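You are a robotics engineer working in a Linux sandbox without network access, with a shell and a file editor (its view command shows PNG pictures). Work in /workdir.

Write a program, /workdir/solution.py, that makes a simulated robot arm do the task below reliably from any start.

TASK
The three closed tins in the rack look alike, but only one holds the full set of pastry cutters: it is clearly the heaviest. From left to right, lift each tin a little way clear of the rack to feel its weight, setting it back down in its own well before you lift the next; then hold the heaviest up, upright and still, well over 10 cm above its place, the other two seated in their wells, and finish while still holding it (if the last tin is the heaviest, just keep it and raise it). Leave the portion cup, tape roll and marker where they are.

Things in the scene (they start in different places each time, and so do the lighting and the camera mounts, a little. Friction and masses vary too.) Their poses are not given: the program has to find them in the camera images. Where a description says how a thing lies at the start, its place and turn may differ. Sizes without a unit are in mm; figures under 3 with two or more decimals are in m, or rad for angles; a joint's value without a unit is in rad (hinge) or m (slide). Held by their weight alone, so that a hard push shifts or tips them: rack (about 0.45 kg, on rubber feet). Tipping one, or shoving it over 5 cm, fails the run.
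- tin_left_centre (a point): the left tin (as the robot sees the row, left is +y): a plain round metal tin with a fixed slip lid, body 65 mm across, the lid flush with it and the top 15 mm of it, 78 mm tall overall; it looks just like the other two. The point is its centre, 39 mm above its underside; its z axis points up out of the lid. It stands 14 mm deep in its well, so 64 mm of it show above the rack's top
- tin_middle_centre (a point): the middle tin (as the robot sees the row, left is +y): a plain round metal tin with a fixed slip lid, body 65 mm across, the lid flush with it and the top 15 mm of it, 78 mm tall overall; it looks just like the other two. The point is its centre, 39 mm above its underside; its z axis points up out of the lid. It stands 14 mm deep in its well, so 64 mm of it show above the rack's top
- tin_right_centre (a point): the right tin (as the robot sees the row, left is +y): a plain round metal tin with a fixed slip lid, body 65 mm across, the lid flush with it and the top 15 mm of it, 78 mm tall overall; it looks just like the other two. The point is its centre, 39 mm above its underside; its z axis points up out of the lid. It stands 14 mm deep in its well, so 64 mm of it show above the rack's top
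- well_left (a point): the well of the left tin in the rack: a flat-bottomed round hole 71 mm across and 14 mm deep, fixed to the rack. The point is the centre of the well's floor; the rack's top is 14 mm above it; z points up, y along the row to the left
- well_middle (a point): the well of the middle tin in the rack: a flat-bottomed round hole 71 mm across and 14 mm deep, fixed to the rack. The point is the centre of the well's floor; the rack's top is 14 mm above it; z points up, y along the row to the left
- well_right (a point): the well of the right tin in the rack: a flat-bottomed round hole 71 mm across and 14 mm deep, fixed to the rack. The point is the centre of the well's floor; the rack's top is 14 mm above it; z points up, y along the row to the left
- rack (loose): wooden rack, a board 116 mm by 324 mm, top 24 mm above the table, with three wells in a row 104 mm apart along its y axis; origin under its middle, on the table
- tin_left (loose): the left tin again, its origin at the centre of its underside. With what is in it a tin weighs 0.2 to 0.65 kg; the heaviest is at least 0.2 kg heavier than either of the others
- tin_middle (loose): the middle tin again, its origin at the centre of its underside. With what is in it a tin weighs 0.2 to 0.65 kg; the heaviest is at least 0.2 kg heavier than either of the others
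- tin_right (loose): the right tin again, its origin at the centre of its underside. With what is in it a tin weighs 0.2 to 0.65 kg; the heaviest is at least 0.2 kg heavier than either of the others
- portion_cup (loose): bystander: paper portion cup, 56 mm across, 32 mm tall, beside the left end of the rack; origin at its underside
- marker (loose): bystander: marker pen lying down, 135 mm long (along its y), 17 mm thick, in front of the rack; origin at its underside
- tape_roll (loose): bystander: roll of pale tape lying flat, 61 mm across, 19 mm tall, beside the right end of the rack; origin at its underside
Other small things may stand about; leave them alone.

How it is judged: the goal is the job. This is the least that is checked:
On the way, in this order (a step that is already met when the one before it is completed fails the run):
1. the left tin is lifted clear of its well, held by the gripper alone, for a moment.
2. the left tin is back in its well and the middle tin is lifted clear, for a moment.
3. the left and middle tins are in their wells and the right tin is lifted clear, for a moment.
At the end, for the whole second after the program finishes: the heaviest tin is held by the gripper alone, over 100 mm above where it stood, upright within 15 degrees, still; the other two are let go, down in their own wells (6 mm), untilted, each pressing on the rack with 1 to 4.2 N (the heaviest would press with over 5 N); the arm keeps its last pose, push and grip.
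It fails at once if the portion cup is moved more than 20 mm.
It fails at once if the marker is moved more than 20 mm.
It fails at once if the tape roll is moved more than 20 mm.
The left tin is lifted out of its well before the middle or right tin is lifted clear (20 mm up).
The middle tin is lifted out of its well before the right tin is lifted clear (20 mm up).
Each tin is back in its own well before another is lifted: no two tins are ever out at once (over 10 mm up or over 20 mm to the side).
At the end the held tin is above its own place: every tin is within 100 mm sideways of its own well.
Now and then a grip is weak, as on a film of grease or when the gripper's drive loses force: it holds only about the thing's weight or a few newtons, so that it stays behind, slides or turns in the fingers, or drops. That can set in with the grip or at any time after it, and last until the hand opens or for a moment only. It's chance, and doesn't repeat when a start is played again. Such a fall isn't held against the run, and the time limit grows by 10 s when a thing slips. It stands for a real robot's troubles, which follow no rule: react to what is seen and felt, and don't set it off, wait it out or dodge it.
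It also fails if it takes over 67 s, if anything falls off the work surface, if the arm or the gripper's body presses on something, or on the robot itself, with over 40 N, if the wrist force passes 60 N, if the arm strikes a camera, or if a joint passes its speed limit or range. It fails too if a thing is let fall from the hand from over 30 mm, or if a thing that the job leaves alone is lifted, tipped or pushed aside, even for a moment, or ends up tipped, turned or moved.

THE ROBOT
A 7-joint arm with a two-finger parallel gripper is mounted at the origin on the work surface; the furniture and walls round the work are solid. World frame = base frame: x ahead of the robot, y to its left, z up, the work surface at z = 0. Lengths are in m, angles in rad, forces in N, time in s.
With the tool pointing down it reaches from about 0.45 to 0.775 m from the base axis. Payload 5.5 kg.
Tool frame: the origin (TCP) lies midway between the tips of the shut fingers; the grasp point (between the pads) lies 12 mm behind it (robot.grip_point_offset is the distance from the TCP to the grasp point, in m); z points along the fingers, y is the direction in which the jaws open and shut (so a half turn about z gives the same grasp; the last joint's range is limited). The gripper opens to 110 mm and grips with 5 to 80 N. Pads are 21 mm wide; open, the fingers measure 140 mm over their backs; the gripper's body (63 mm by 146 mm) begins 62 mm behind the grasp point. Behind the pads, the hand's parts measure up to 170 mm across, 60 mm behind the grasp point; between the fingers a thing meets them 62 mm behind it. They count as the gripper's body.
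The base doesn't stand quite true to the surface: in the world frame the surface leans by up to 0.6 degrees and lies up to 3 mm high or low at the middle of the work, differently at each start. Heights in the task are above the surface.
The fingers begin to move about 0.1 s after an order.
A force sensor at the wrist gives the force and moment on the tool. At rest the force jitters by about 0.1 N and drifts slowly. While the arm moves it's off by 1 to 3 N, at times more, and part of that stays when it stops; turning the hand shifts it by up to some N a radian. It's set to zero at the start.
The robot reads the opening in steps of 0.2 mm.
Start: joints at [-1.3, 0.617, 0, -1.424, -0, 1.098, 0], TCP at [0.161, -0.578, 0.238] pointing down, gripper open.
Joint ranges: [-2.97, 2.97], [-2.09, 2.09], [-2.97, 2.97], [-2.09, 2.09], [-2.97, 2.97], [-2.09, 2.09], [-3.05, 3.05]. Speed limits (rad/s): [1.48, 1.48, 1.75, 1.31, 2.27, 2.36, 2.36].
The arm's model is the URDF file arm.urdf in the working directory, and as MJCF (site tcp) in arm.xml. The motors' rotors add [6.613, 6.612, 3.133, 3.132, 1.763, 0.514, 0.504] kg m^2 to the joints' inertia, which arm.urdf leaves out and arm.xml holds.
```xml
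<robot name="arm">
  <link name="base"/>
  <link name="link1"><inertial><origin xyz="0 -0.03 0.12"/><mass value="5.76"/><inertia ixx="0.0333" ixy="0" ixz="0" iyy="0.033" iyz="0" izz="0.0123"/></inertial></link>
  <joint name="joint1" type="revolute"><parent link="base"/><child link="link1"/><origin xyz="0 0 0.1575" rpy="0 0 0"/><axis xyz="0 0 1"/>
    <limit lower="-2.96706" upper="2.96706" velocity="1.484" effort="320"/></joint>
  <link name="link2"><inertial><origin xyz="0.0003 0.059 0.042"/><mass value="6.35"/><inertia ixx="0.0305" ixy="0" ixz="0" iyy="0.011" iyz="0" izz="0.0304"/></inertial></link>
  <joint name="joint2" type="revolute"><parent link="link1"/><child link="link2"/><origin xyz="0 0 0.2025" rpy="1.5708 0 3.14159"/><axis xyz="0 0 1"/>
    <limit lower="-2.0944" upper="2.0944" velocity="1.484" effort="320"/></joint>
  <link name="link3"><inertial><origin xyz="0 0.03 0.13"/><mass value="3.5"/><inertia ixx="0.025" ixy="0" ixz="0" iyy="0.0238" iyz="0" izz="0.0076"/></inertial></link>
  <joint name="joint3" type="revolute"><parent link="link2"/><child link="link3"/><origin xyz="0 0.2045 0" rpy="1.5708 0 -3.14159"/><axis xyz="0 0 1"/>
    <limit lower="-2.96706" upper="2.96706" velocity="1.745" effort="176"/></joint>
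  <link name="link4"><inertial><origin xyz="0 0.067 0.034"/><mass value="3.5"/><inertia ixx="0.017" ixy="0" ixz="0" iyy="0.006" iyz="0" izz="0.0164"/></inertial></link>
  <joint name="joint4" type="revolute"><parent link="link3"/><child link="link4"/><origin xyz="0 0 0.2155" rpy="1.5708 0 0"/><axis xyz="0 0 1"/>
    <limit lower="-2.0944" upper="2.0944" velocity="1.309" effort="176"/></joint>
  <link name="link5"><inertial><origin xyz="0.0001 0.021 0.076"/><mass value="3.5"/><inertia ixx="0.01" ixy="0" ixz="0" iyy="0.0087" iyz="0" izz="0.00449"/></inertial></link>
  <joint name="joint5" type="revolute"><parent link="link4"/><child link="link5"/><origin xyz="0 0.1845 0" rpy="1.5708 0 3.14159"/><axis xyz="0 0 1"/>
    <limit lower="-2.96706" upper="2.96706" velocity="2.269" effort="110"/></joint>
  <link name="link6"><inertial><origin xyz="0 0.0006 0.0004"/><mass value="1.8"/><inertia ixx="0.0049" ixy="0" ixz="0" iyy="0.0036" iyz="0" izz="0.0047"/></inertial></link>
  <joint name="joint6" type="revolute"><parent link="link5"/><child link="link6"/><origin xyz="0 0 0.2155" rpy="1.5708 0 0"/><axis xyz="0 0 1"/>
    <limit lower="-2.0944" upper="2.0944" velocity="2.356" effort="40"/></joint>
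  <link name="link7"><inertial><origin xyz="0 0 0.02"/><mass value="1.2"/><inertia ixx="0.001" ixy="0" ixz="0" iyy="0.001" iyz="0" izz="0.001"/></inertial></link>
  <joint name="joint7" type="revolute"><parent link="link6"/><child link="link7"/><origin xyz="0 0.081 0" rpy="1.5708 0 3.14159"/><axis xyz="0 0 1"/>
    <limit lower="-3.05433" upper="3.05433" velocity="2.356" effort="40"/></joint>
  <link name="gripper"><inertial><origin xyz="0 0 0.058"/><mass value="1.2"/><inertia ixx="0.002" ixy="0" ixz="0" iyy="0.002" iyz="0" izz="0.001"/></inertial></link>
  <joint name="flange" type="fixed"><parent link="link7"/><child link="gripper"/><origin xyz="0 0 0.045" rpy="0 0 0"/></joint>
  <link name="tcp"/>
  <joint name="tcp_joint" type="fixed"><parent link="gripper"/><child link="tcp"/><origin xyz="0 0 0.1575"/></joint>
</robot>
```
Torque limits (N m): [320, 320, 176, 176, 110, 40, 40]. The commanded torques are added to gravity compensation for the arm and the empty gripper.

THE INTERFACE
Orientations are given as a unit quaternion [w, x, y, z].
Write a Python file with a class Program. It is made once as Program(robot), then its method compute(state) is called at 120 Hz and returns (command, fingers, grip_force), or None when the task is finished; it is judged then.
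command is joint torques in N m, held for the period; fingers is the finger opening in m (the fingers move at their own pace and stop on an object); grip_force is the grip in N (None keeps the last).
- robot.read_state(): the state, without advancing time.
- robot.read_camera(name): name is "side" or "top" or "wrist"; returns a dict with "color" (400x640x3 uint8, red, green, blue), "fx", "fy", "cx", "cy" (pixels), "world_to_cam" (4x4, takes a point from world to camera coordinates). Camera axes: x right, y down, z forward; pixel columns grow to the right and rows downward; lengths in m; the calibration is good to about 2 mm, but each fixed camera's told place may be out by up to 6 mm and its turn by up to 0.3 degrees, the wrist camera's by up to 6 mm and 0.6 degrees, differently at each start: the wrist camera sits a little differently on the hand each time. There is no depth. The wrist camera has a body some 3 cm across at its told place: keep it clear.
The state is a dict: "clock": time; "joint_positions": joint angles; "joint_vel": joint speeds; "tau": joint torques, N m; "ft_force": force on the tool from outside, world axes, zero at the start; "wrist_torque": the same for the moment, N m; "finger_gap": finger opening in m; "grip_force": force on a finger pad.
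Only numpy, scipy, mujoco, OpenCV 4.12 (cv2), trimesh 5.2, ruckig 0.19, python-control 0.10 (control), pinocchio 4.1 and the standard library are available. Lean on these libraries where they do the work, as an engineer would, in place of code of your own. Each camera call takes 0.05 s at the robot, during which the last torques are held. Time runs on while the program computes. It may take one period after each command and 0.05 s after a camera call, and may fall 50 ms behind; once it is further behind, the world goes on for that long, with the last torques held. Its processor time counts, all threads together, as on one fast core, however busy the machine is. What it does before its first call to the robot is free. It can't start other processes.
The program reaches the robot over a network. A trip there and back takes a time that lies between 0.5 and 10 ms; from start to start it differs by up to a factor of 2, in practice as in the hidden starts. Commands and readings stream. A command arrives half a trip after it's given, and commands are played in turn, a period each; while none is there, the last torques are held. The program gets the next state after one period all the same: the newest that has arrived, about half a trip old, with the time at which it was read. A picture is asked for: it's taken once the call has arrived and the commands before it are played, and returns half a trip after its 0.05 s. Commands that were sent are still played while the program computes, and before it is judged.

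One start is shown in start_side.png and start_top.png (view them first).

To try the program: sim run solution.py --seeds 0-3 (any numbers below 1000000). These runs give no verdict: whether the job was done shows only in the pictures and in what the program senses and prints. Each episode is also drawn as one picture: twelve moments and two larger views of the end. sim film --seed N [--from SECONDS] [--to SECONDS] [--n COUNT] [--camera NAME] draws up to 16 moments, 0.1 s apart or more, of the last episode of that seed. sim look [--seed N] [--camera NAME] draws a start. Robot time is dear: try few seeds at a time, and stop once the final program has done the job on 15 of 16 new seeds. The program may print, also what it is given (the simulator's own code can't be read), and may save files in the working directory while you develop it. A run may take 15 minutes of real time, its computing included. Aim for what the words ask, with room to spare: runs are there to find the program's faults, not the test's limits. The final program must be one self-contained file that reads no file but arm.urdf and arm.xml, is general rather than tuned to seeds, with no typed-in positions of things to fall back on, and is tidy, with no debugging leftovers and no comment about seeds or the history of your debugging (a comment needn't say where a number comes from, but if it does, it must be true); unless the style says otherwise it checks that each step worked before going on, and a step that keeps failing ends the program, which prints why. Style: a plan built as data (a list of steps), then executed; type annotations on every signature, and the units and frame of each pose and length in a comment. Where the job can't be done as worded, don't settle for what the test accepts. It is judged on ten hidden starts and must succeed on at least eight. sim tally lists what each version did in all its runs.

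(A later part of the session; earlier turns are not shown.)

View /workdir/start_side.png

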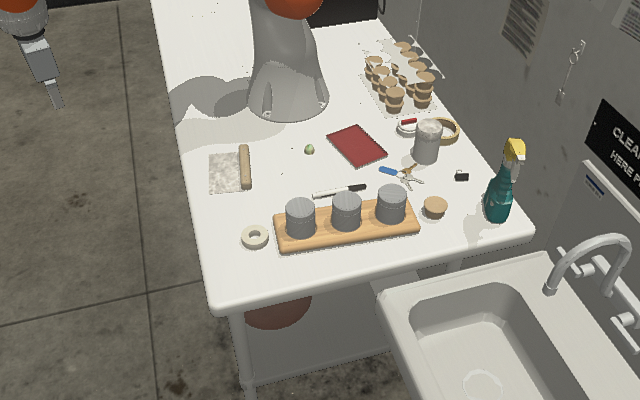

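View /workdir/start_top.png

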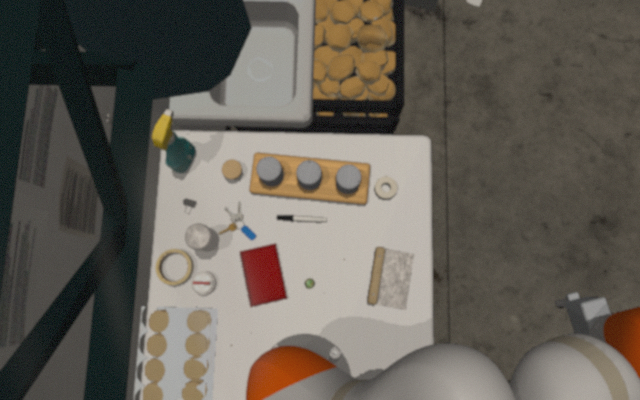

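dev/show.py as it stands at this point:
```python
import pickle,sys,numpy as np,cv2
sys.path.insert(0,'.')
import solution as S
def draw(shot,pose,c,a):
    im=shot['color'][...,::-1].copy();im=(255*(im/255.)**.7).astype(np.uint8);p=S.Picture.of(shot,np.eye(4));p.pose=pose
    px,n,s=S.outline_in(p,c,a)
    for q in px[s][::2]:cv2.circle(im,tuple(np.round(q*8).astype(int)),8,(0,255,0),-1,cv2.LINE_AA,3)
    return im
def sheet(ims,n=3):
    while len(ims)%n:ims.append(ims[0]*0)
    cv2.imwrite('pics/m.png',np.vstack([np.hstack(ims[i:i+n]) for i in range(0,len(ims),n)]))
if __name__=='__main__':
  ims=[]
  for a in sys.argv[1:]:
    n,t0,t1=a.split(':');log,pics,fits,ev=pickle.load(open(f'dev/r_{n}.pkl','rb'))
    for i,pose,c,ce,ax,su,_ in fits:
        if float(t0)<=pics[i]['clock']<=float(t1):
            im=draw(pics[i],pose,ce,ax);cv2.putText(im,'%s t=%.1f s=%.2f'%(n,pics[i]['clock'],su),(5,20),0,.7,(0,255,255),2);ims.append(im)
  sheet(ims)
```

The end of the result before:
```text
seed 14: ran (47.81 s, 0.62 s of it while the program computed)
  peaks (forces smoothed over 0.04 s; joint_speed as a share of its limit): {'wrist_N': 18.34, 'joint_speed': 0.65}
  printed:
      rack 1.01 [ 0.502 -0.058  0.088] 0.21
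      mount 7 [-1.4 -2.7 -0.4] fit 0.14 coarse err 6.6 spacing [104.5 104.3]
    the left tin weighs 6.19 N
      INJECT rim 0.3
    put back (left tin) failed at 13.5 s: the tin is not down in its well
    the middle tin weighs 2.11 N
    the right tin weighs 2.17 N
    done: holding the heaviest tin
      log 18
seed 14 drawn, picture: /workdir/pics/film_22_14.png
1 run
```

```bash
cd /workdir; sim run solution.py --seeds 100-107
```

```text
seed 100: ran (38.18 s, 0.37 s of it while the program computed)
  peaks (forces smoothed over 0.04 s; joint_speed as a share of its limit): {'wrist_N': 11.3, 'joint_speed': 0.65}
  printed:
    the left tin weighs 2.24 N
    the middle tin weighs 5.69 N
    the right tin weighs 2.42 N
    done: holding the heaviest tin
seed 101: ran (38.82 s, 0.56 s of it while the program computed)
  peaks (forces smoothed over 0.04 s; joint_speed as a share of its limit): {'wrist_N': 9.82, 'joint_speed': 0.65}
  printed:
    the left tin weighs 5.91 N
    the middle tin weighs 2.53 N
    the right tin weighs 3.18 N
    done: holding the heaviest tin
seed 102: ran (38.72 s, 0.62 s of it while the program computed)
  peaks (forces smoothed over 0.04 s; joint_speed as a share of its limit): {'wrist_N': 9.13, 'joint_speed': 0.65}
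  printed:
    the left tin weighs 5.34 N
    the middle tin weighs 2.57 N
    the right tin weighs 2.69 N
    done: holding the heaviest tin
seed 103: ran (46.03 s, 0.12 s of it while the program computed)
  peaks (forces smoothed over 0.04 s; joint_speed as a share of its limit): {'wrist_N': 10.43, 'joint_speed': 0.65}
  printed:
    weigh (left tin) failed at 10.6 s: the tin slipped in the fingers
    the left tin weighs 5.36 N
    the middle tin weighs 2.15 N
    the right tin weighs 2.12 N
    done: holding the heaviest tin
seed 104: ran (37.83 s)
  peaks (forces smoothed over 0.04 s; joint_speed as a share of its limit): {'wrist_N': 10.32, 'joint_speed': 0.65}
  printed:
    the left tin weighs 2.86 N
    the middle tin weighs 5.84 N
    the right tin weighs 3.03 N
    done: holding the heaviest tin
seed 105: ran (45.51 s)
  peaks (forces smoothed over 0.04 s; joint_speed as a share of its limit): {'wrist_N': 10.59, 'joint_speed': 0.65}
  printed:
    the left tin weighs 2.43 N
    weigh (middle tin) failed at 18.6 s: the tin slipped in the fingers
    the middle tin weighs 5.93 N
    the right tin weighs 2.43 N
    done: holding the heaviest tin
seed 106: ran (37.68 s)
  peaks (forces smoothed over 0.04 s; joint_speed as a share of its limit): {'wrist_N': 9.92, 'joint_speed': 0.65}
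  printed:
    the left tin weighs 2.51 N
    the middle tin weighs 5.85 N
    the right tin weighs 3.04 N
    done: holding the heaviest tin
seed 107: ran (54.32 s, 0.07 s of it while the program computed)
  peaks (forces smoothed over 0.04 s; joint_speed as a share of its limit): {'wrist_N': 10.67, 'joint_speed': 0.65}
  printed:
    the left tin weighs 2.55 N
    the middle tin weighs 6.25 N
    the right tin weighs 2.29 N
    hold up (middle tin) failed at 34.7 s: the tin slipped in the fingers
    hold up (middle tin) failed at 42.9 s: the grip weakened on the way up
    done: holding the heaviest tin
seed 100 drawn, picture: /workdir/pics/film_30_100.png
seed 101 drawn, picture: /workdir/pics/film_30_101.png
seed 102 drawn, picture: /workdir/pics/film_30_102.png
seed 103 drawn, picture: /workdir/pics/film_30_103.png
seed 104 drawn, picture: /workdir/pics/film_30_104.png
seed 105 drawn, picture: /workdir/pics/film_30_105.png
seed 106 drawn, picture: /workdir/pics/film_30_106.png
seed 107 drawn, picture: /workdir/pics/film_30_107.png
8 run
```

```bash
cd /workdir; sim run solution.py --seeds 108-115
```

View /workdir/pics/film_30_107.png

```text
seed 108: ran (46.91 s, 0.85 s of it while the program computed)
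  peaks (forces smoothed over 0.04 s; joint_speed as a share of its limit): {'wrist_N': 9.83, 'joint_speed': 0.65}
  printed:
    the left tin weighs 5.89 N
    weigh (middle tin) failed at 19.5 s: the tin slipped in the fingers
    the middle tin weighs 3.06 N
    the right tin weighs 2.74 N
    done: holding the heaviest tin
seed 109: ran (30.53 s, 0.8 s of it while the program computed)
  peaks (forces smoothed over 0.04 s; joint_speed as a share of its limit): {'wrist_N': 9.9, 'joint_speed': 0.65}
  printed:
    the left tin weighs 2.68 N
    the middle tin weighs 2.98 N
    the right tin weighs 5.51 N
    done: holding the heaviest tin
seed 110: ran (47.22 s, 1.3 s of it while the program computed)
  peaks (forces smoothed over 0.04 s; joint_speed as a share of its limit): {'wrist_N': 9.1, 'joint_speed': 0.65}
  printed:
    the left tin weighs 6.07 N
    the middle tin weighs 2.93 N
    the right tin weighs 3.24 N
    hold up (left tin) failed at 36.5 s: the grip weakened on the way up
    done: holding the heaviest tin
seed 111: ran (30.74 s, 0.87 s of it while the program computed)
  peaks (forces smoothed over 0.04 s; joint_speed as a share of its limit): {'wrist_N': 9.8, 'joint_speed': 0.65}
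  printed:
    the left tin weighs 2.38 N
    the middle tin weighs 2.18 N
    the right tin weighs 5.40 N
    done: holding the heaviest tin
seed 112: ran (36.13 s, 0.38 s of it while the program computed)
  peaks (forces smoothed over 0.04 s; joint_speed as a share of its limit): {'wrist_N': 17.99, 'joint_speed': 0.65}
  printed:
    weigh (left tin) failed at 11.0 s: the tin slipped in the fingers
    the left tin weighs 2.59 N
    the middle tin weighs 2.46 N
    the right tin weighs 5.70 N
    done: holding the heaviest tin
seed 113: ran (29.77 s, 0.07 s of it while the program computed)
  peaks (forces smoothed over 0.04 s; joint_speed as a share of its limit): {'wrist_N': 9.58, 'joint_speed': 0.65}
  printed:
    the left tin weighs 2.61 N
    the middle tin weighs 3.08 N
    the right tin weighs 5.90 N
    done: holding the heaviest tin
seed 114: ran (30.24 s, 0.47 s of it while the program computed)
  peaks (forces smoothed over 0.04 s; joint_speed as a share of its limit): {'wrist_N': 10.01, 'joint_speed': 0.65}
  printed:
    the left tin weighs 2.23 N
    the middle tin weighs 2.04 N
    the right tin weighs 5.65 N
    done: holding the heaviest tin
seed 115: ran (29.68 s)
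  peaks (forces smoothed over 0.04 s; joint_speed as a share of its limit): {'wrist_N': 9.74, 'joint_speed': 0.65}
  printed:
    the left tin weighs 2.18 N
    the middle tin weighs 2.87 N
    the right tin weighs 5.26 N
    done: holding the heaviest tin
seed 108 drawn, picture: /workdir/pics/film_38_108.png
seed 109 drawn, picture: /workdir/pics/film_38_109.png
seed 110 drawn, picture: /workdir/pics/film_38_110.png
seed 111 drawn, picture: /workdir/pics/film_38_111.png
seed 112 drawn, picture: /workdir/pics/film_38_112.png
seed 113 drawn, picture: /workdir/pics/film_38_113.png
seed 114 drawn, picture: /workdir/pics/film_38_114.png
seed 115 drawn, picture: /workdir/pics/film_38_115.png
8 run
```

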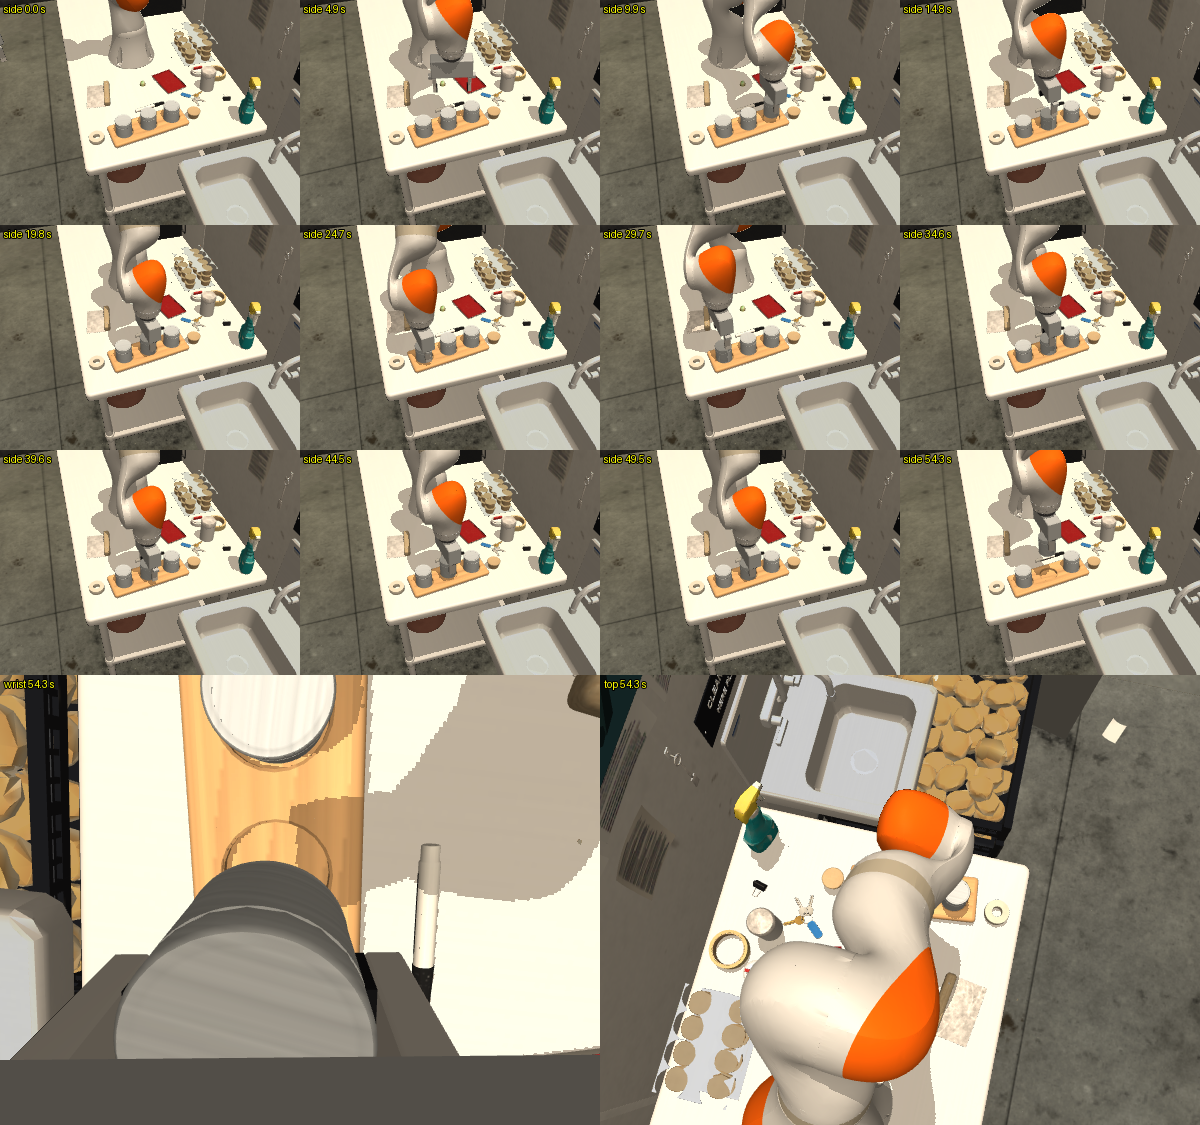

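```bash
cd /workdir; python - <<'E'
import cv2,numpy as np,glob
t=[]
for s in range(100,116):
    im=cv2.imread(glob.glob(f'pics/film_*_{s}.png')[0])
    a=im[45:185,60:280];b=im[495:635,960:1180]
    w=cv2.resize(im[675:,:600],(187,140))
    r=cv2.resize(np.hstack([a,b,w]),None,fx=1.5,fy=1.5,interpolation=cv2.INTER_CUBIC);cv2.putText(r,str(s),(3,18),0,.7,(0,0,255),2);t.append(r)
cv2.imwrite('pics/m.png',np.vstack([np.hstack(t[i:i+2]) for i in range(0,16,2)]))
E
sim tally; sim film --seed 112 --from 9 --to 13.5 --n 12 --camera wrist
```

View /workdir/pics/m.png

```text
version 1, dev/probe0.py: 1 runs, on seeds 0; peak wrist force 0 N, highest fall 0 mm, largest shift of a thing to be left alone 0 mm
version 2, dev/probe1.py: 2 runs, on seeds 1-2; peak wrist force 2 N, highest fall 0 mm, largest shift of a thing to be left alone 0 mm
version 3, dev/logged.py: 3 runs, on seeds 3-5; peak wrist force 20 N, highest fall 1 mm, largest shift of a thing to be left alone 149 mm
version 4, dev/logged.py: 6 runs, on seeds 5-10; peak wrist force 12 N, highest fall 0 mm, largest shift of a thing to be left alone 151 mm
version 5, dev/faults.py: 4 runs, on seeds 11-14; peak wrist force 20 N, highest fall 1 mm, largest shift of a thing to be left alone 14 mm
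version 6, dev/faults.py: 4 runs, on seeds 11-14; peak wrist force 21 N, highest fall 898 mm, largest shift of a thing to be left alone 966 mm
version 7, dev/faults.py: 1 runs, on seeds 14; peak wrist force 18 N, highest fall 0 mm, largest shift of a thing to be left alone 10 mm
version 8, dev/faults.py: 1 runs, on seeds 14; peak wrist force 18 N, highest fall 0 mm, largest shift of a thing to be left alone 140 mm
version 9, solution.py as it stands: 16 runs, on seeds 100-115; peak wrist force 18 N, highest fall 0 mm, largest shift of a thing to be left alone 140 mm
picture: /workdir/pics/part_2_112.png
```

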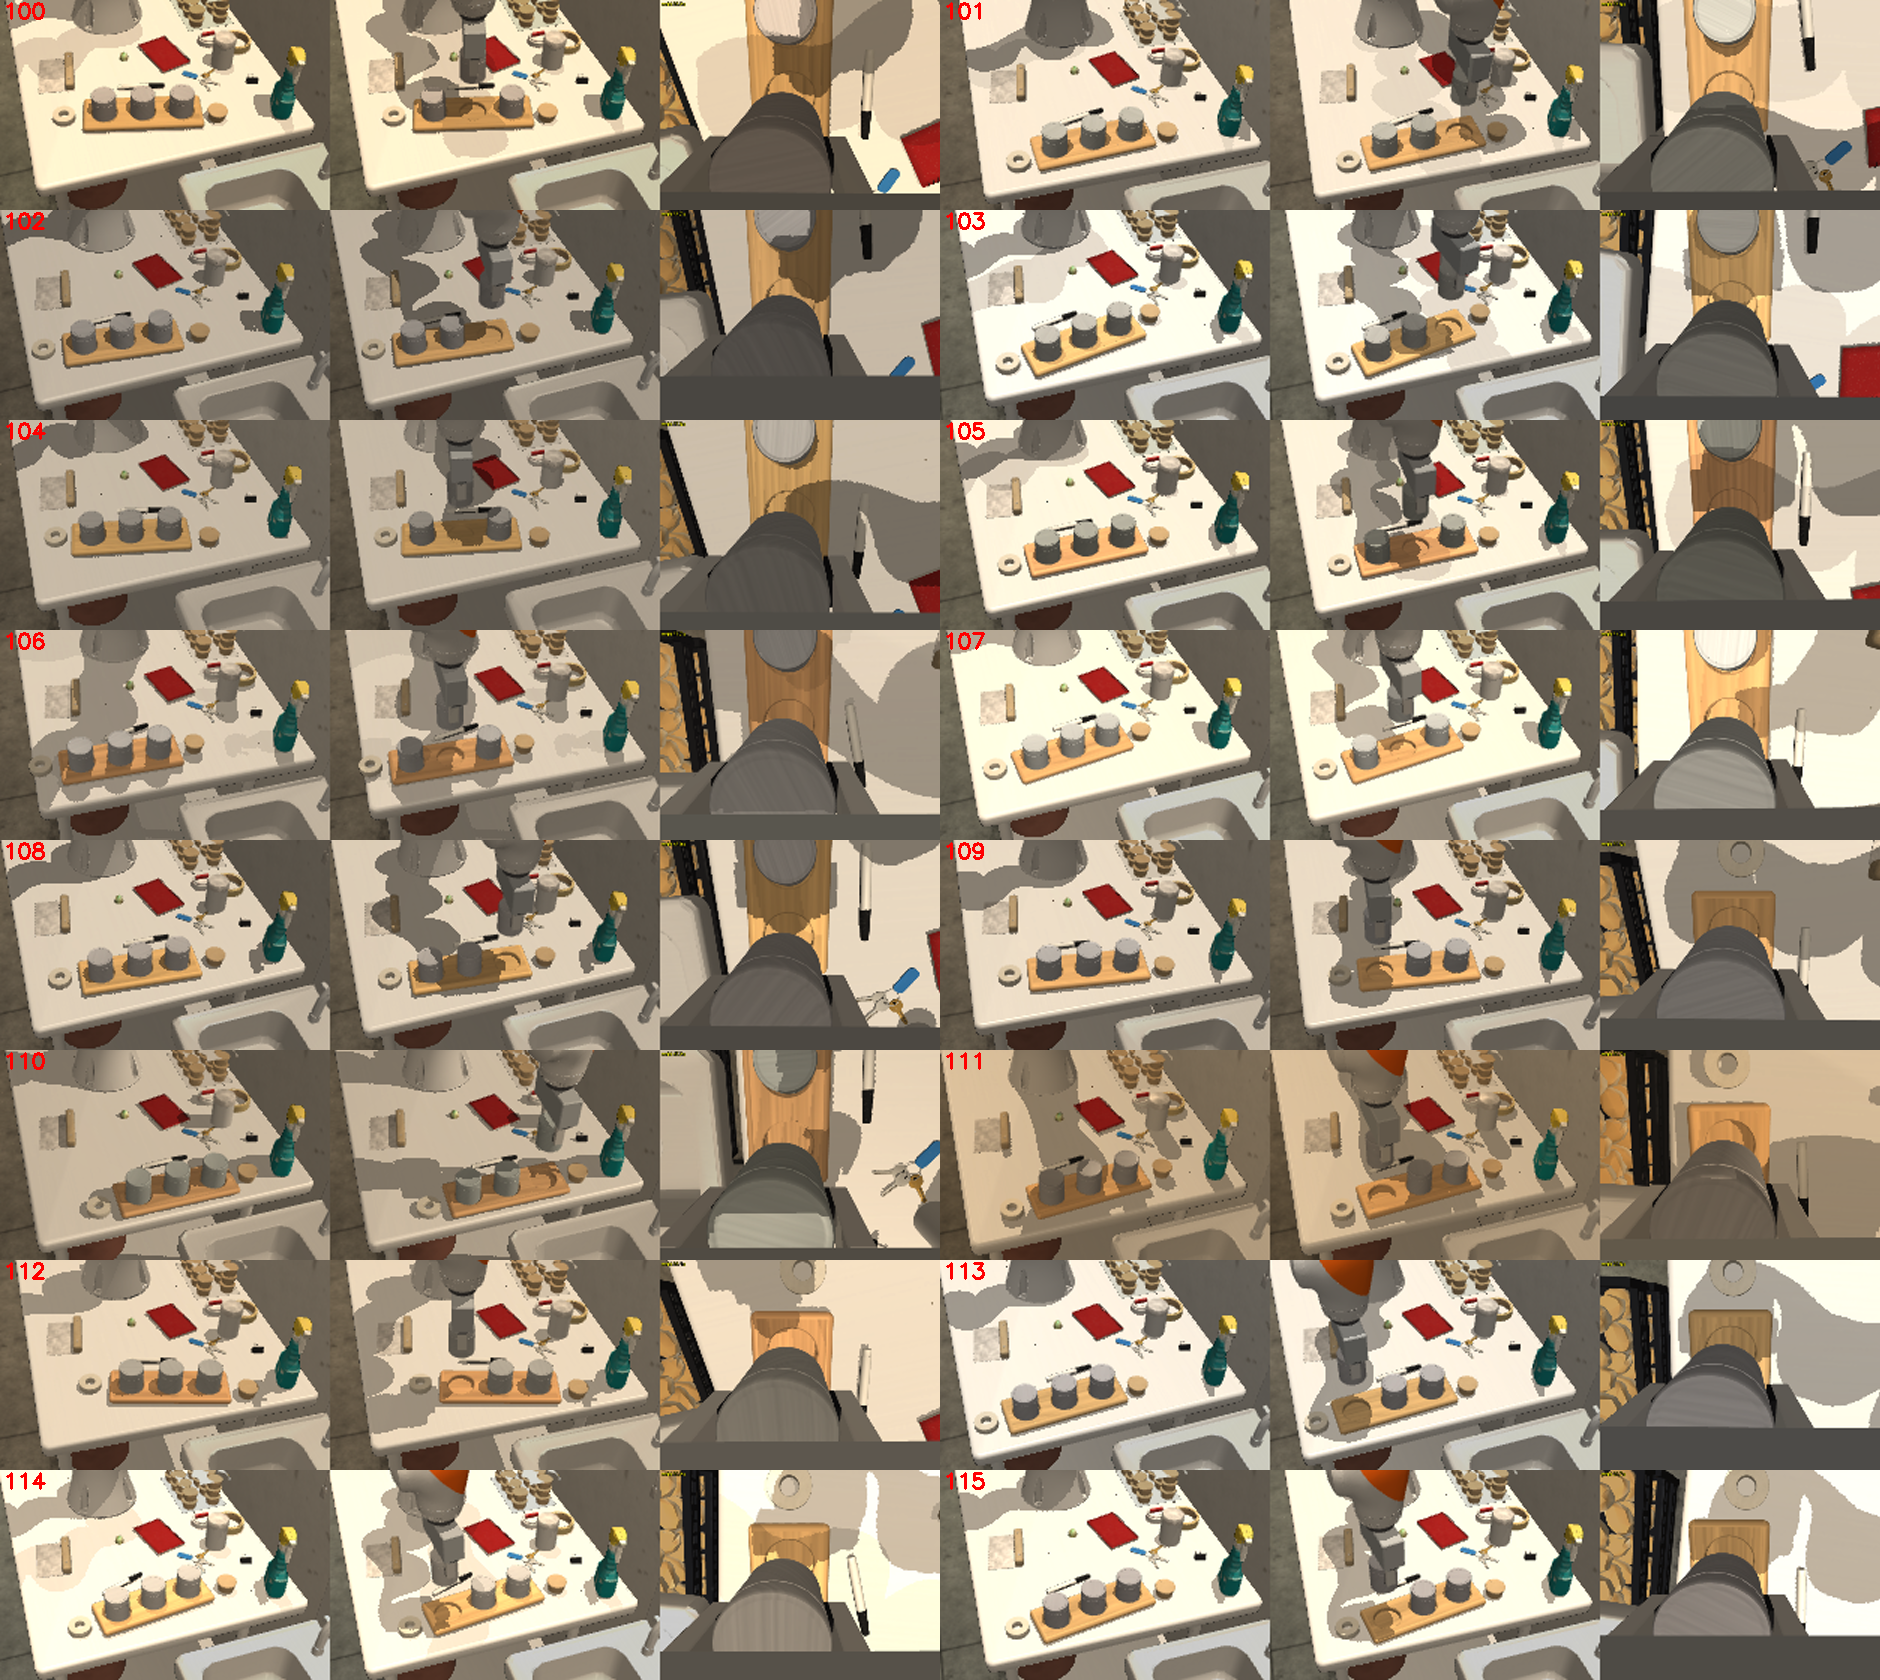

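View /workdir/pics/part_2_112.png

```bash
cd /workdir; sed -n 1,100p solution.py; grep -n "seed\|debug\|pickle\|open(" solution.py; python - <<'E'
import ast
for n in ast.walk(ast.parse(open('solution.py').read())):
    if isinstance(n,ast.FunctionDef) and (n.returns is None or any(a.annotation is None and a.arg not in('self','cls') for a in n.args.args)):print('unannotated',n.name)
E
```

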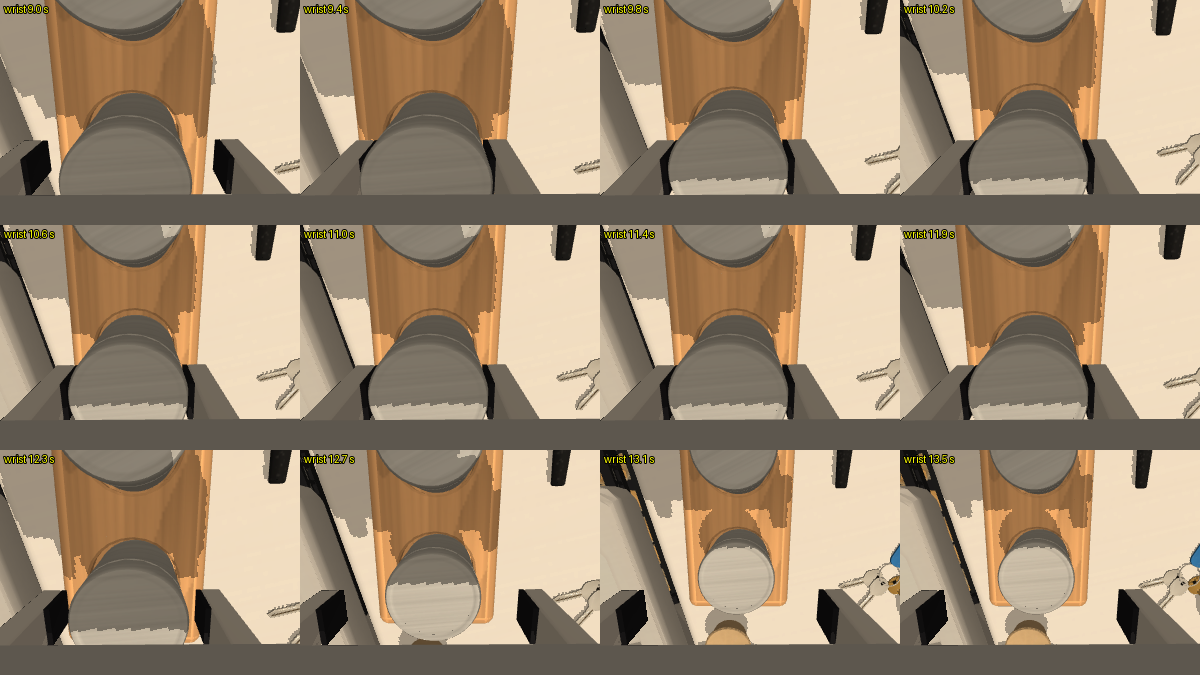

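```text
"""Weigh three tins from left to right, then hold up the heaviest.

The fixed cameras find the rack. The wrist camera then finds the tins, from several sides so
that its own mounting error can be solved for, and later checks each grip and each seating.
The job is a list of steps; a step that fails is backed out of and tried again.

Units are m, rad, N and s. Positions are in the world (robot base) frame unless marked otherwise.
"""
from __future__ import annotations

from collections import deque
from dataclasses import dataclass
from typing import Any, Callable, Generator

import cv2
import mujoco
import numpy as np
import ruckig
from scipy.optimize import least_squares
from scipy.spatial.transform import Rotation

Array = np.ndarray
Task = Generator[None, None, Any]       # yields once per control period

cv2.setNumThreads(1)

PERIOD = 1 / 120                        # s
UP = np.array([0.0, 0.0, 1.0])          # world frame

# The things; lengths in m, heights above the work surface.
LEFT, MIDDLE, RIGHT = range(3)
TIN_NAMES = ("left", "middle", "right")
TIN_RADIUS = 0.0325
RIM_RADIUS = 0.0321                     # the lid's edge is rounded
SEAM_DEPTH = 0.015                      # where the lid ends, below the tin's top
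WELL_RADIUS = 0.0355
WELL_OFFSETS = np.array([0.104, 0.0, -0.104])   # along the rack's y axis
RACK_HALF_SIZE = (0.058, 0.162)         # along the rack's x and y axes
RACK_HEIGHT = 0.024
LID_HEIGHT = 0.088                      # of a seated tin
RIM_LEAN = np.radians(13.0)             # rad, of a tin with one side caught on its well's rim
WEIGHT_RANGE = (1.3, 7.3)               # N: 0.2 to 0.65 kg, and room for error
WEIGHT_LEAD = 1.0                       # N: half the least lead of the heaviest tin

# Heights along world z, m.
SURVEY_HEIGHT = 0.135                   # TCP above the lids, to see the whole row
HOVER_HEIGHT = 0.045                    # TCP above the lids, to pass over them
APPROACH_HEIGHT = 0.020                 # TCP above the lid of a leaning tin, along its axis
GRIP_DEPTH = 0.040                      # TCP below the lid of the gripped tin
WEIGH_LIFT = 0.035                      # tin above its seat, to be weighed
FINAL_LIFT = 0.140                      # tin above its seat, at the end
HEIGHT_SLACK = 0.002                    # this near a height counts as being there

# Speeds of the TCP, m/s.
TRAVEL_SPEED = 0.22
HANDLING_SPEED = 0.15
LIFTING_SPEED = 0.06
LOWERING = ((WEIGH_LIFT, 0.1), (0.004, 0.035), (-0.004, 0.012))     # (to m above the seat, speed)

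# The hand.
OPEN_GAP = 0.110                        # m
RELEASE_GAP = 0.095                     # m, wide enough to leave a tin
GAP_TOLERANCE = 0.006                   # m, about the tin's diameter
GRIP_FORCE = 50.0                       # N
TOUCH_FORCE = 6.0                       # N upward: the held tin has landed
BUMP_FORCE = 18.0                       # N in any direction: the hand has hit something

# Vision.
PALM_ROWS = 60                          # pixel rows at the wrist picture's foot, hidden by the hand
RIM_POINTS = 60                         # samples round a lid
EDGE_CONTRAST = 0.015                   # least step in log colour per pixel that counts as an edge
MIN_SUPPORT = 0.6                       # share of an outline that must lie on edges
MIN_RACK_SCORE = 0.5                    # each fixed camera gives at most 1
SLIP_LIMIT = 2.5                        # pixels that the held lid may shift; one is 1 mm or less
MIN_LIKENESS = 0.4                      # correlation between two pictures of the same grip
SEAT_LIMITS = (0.008, 0.006)            # m, lid off its seat sideways and in height
TILT_LIMIT = RIM_LEAN / 2               # rad from upright

ATTEMPTS = 4                            # per step


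class StepFailed(Exception):
    """A step's check found that it had not worked."""


# ------------------------------------------------------------------ geometry

def unit(vectors: Array) -> Array:
    return vectors / np.linalg.norm(vectors, axis=-1, keepdims=True)


def span(half_width: float, step: float) -> Array:
    """Evenly spaced values from -half_width to half_width."""
    return np.arange(-half_width, half_width + step / 2, step)


def grid(xs: Array, ys: Array, zs: Array) -> Array:
    """All combinations of the coordinates, as rows (x, y, z)."""
    return np.stack(np.meshgrid(xs, ys, zs, indexing="ij"), axis=-1).reshape(-1, 3)
```

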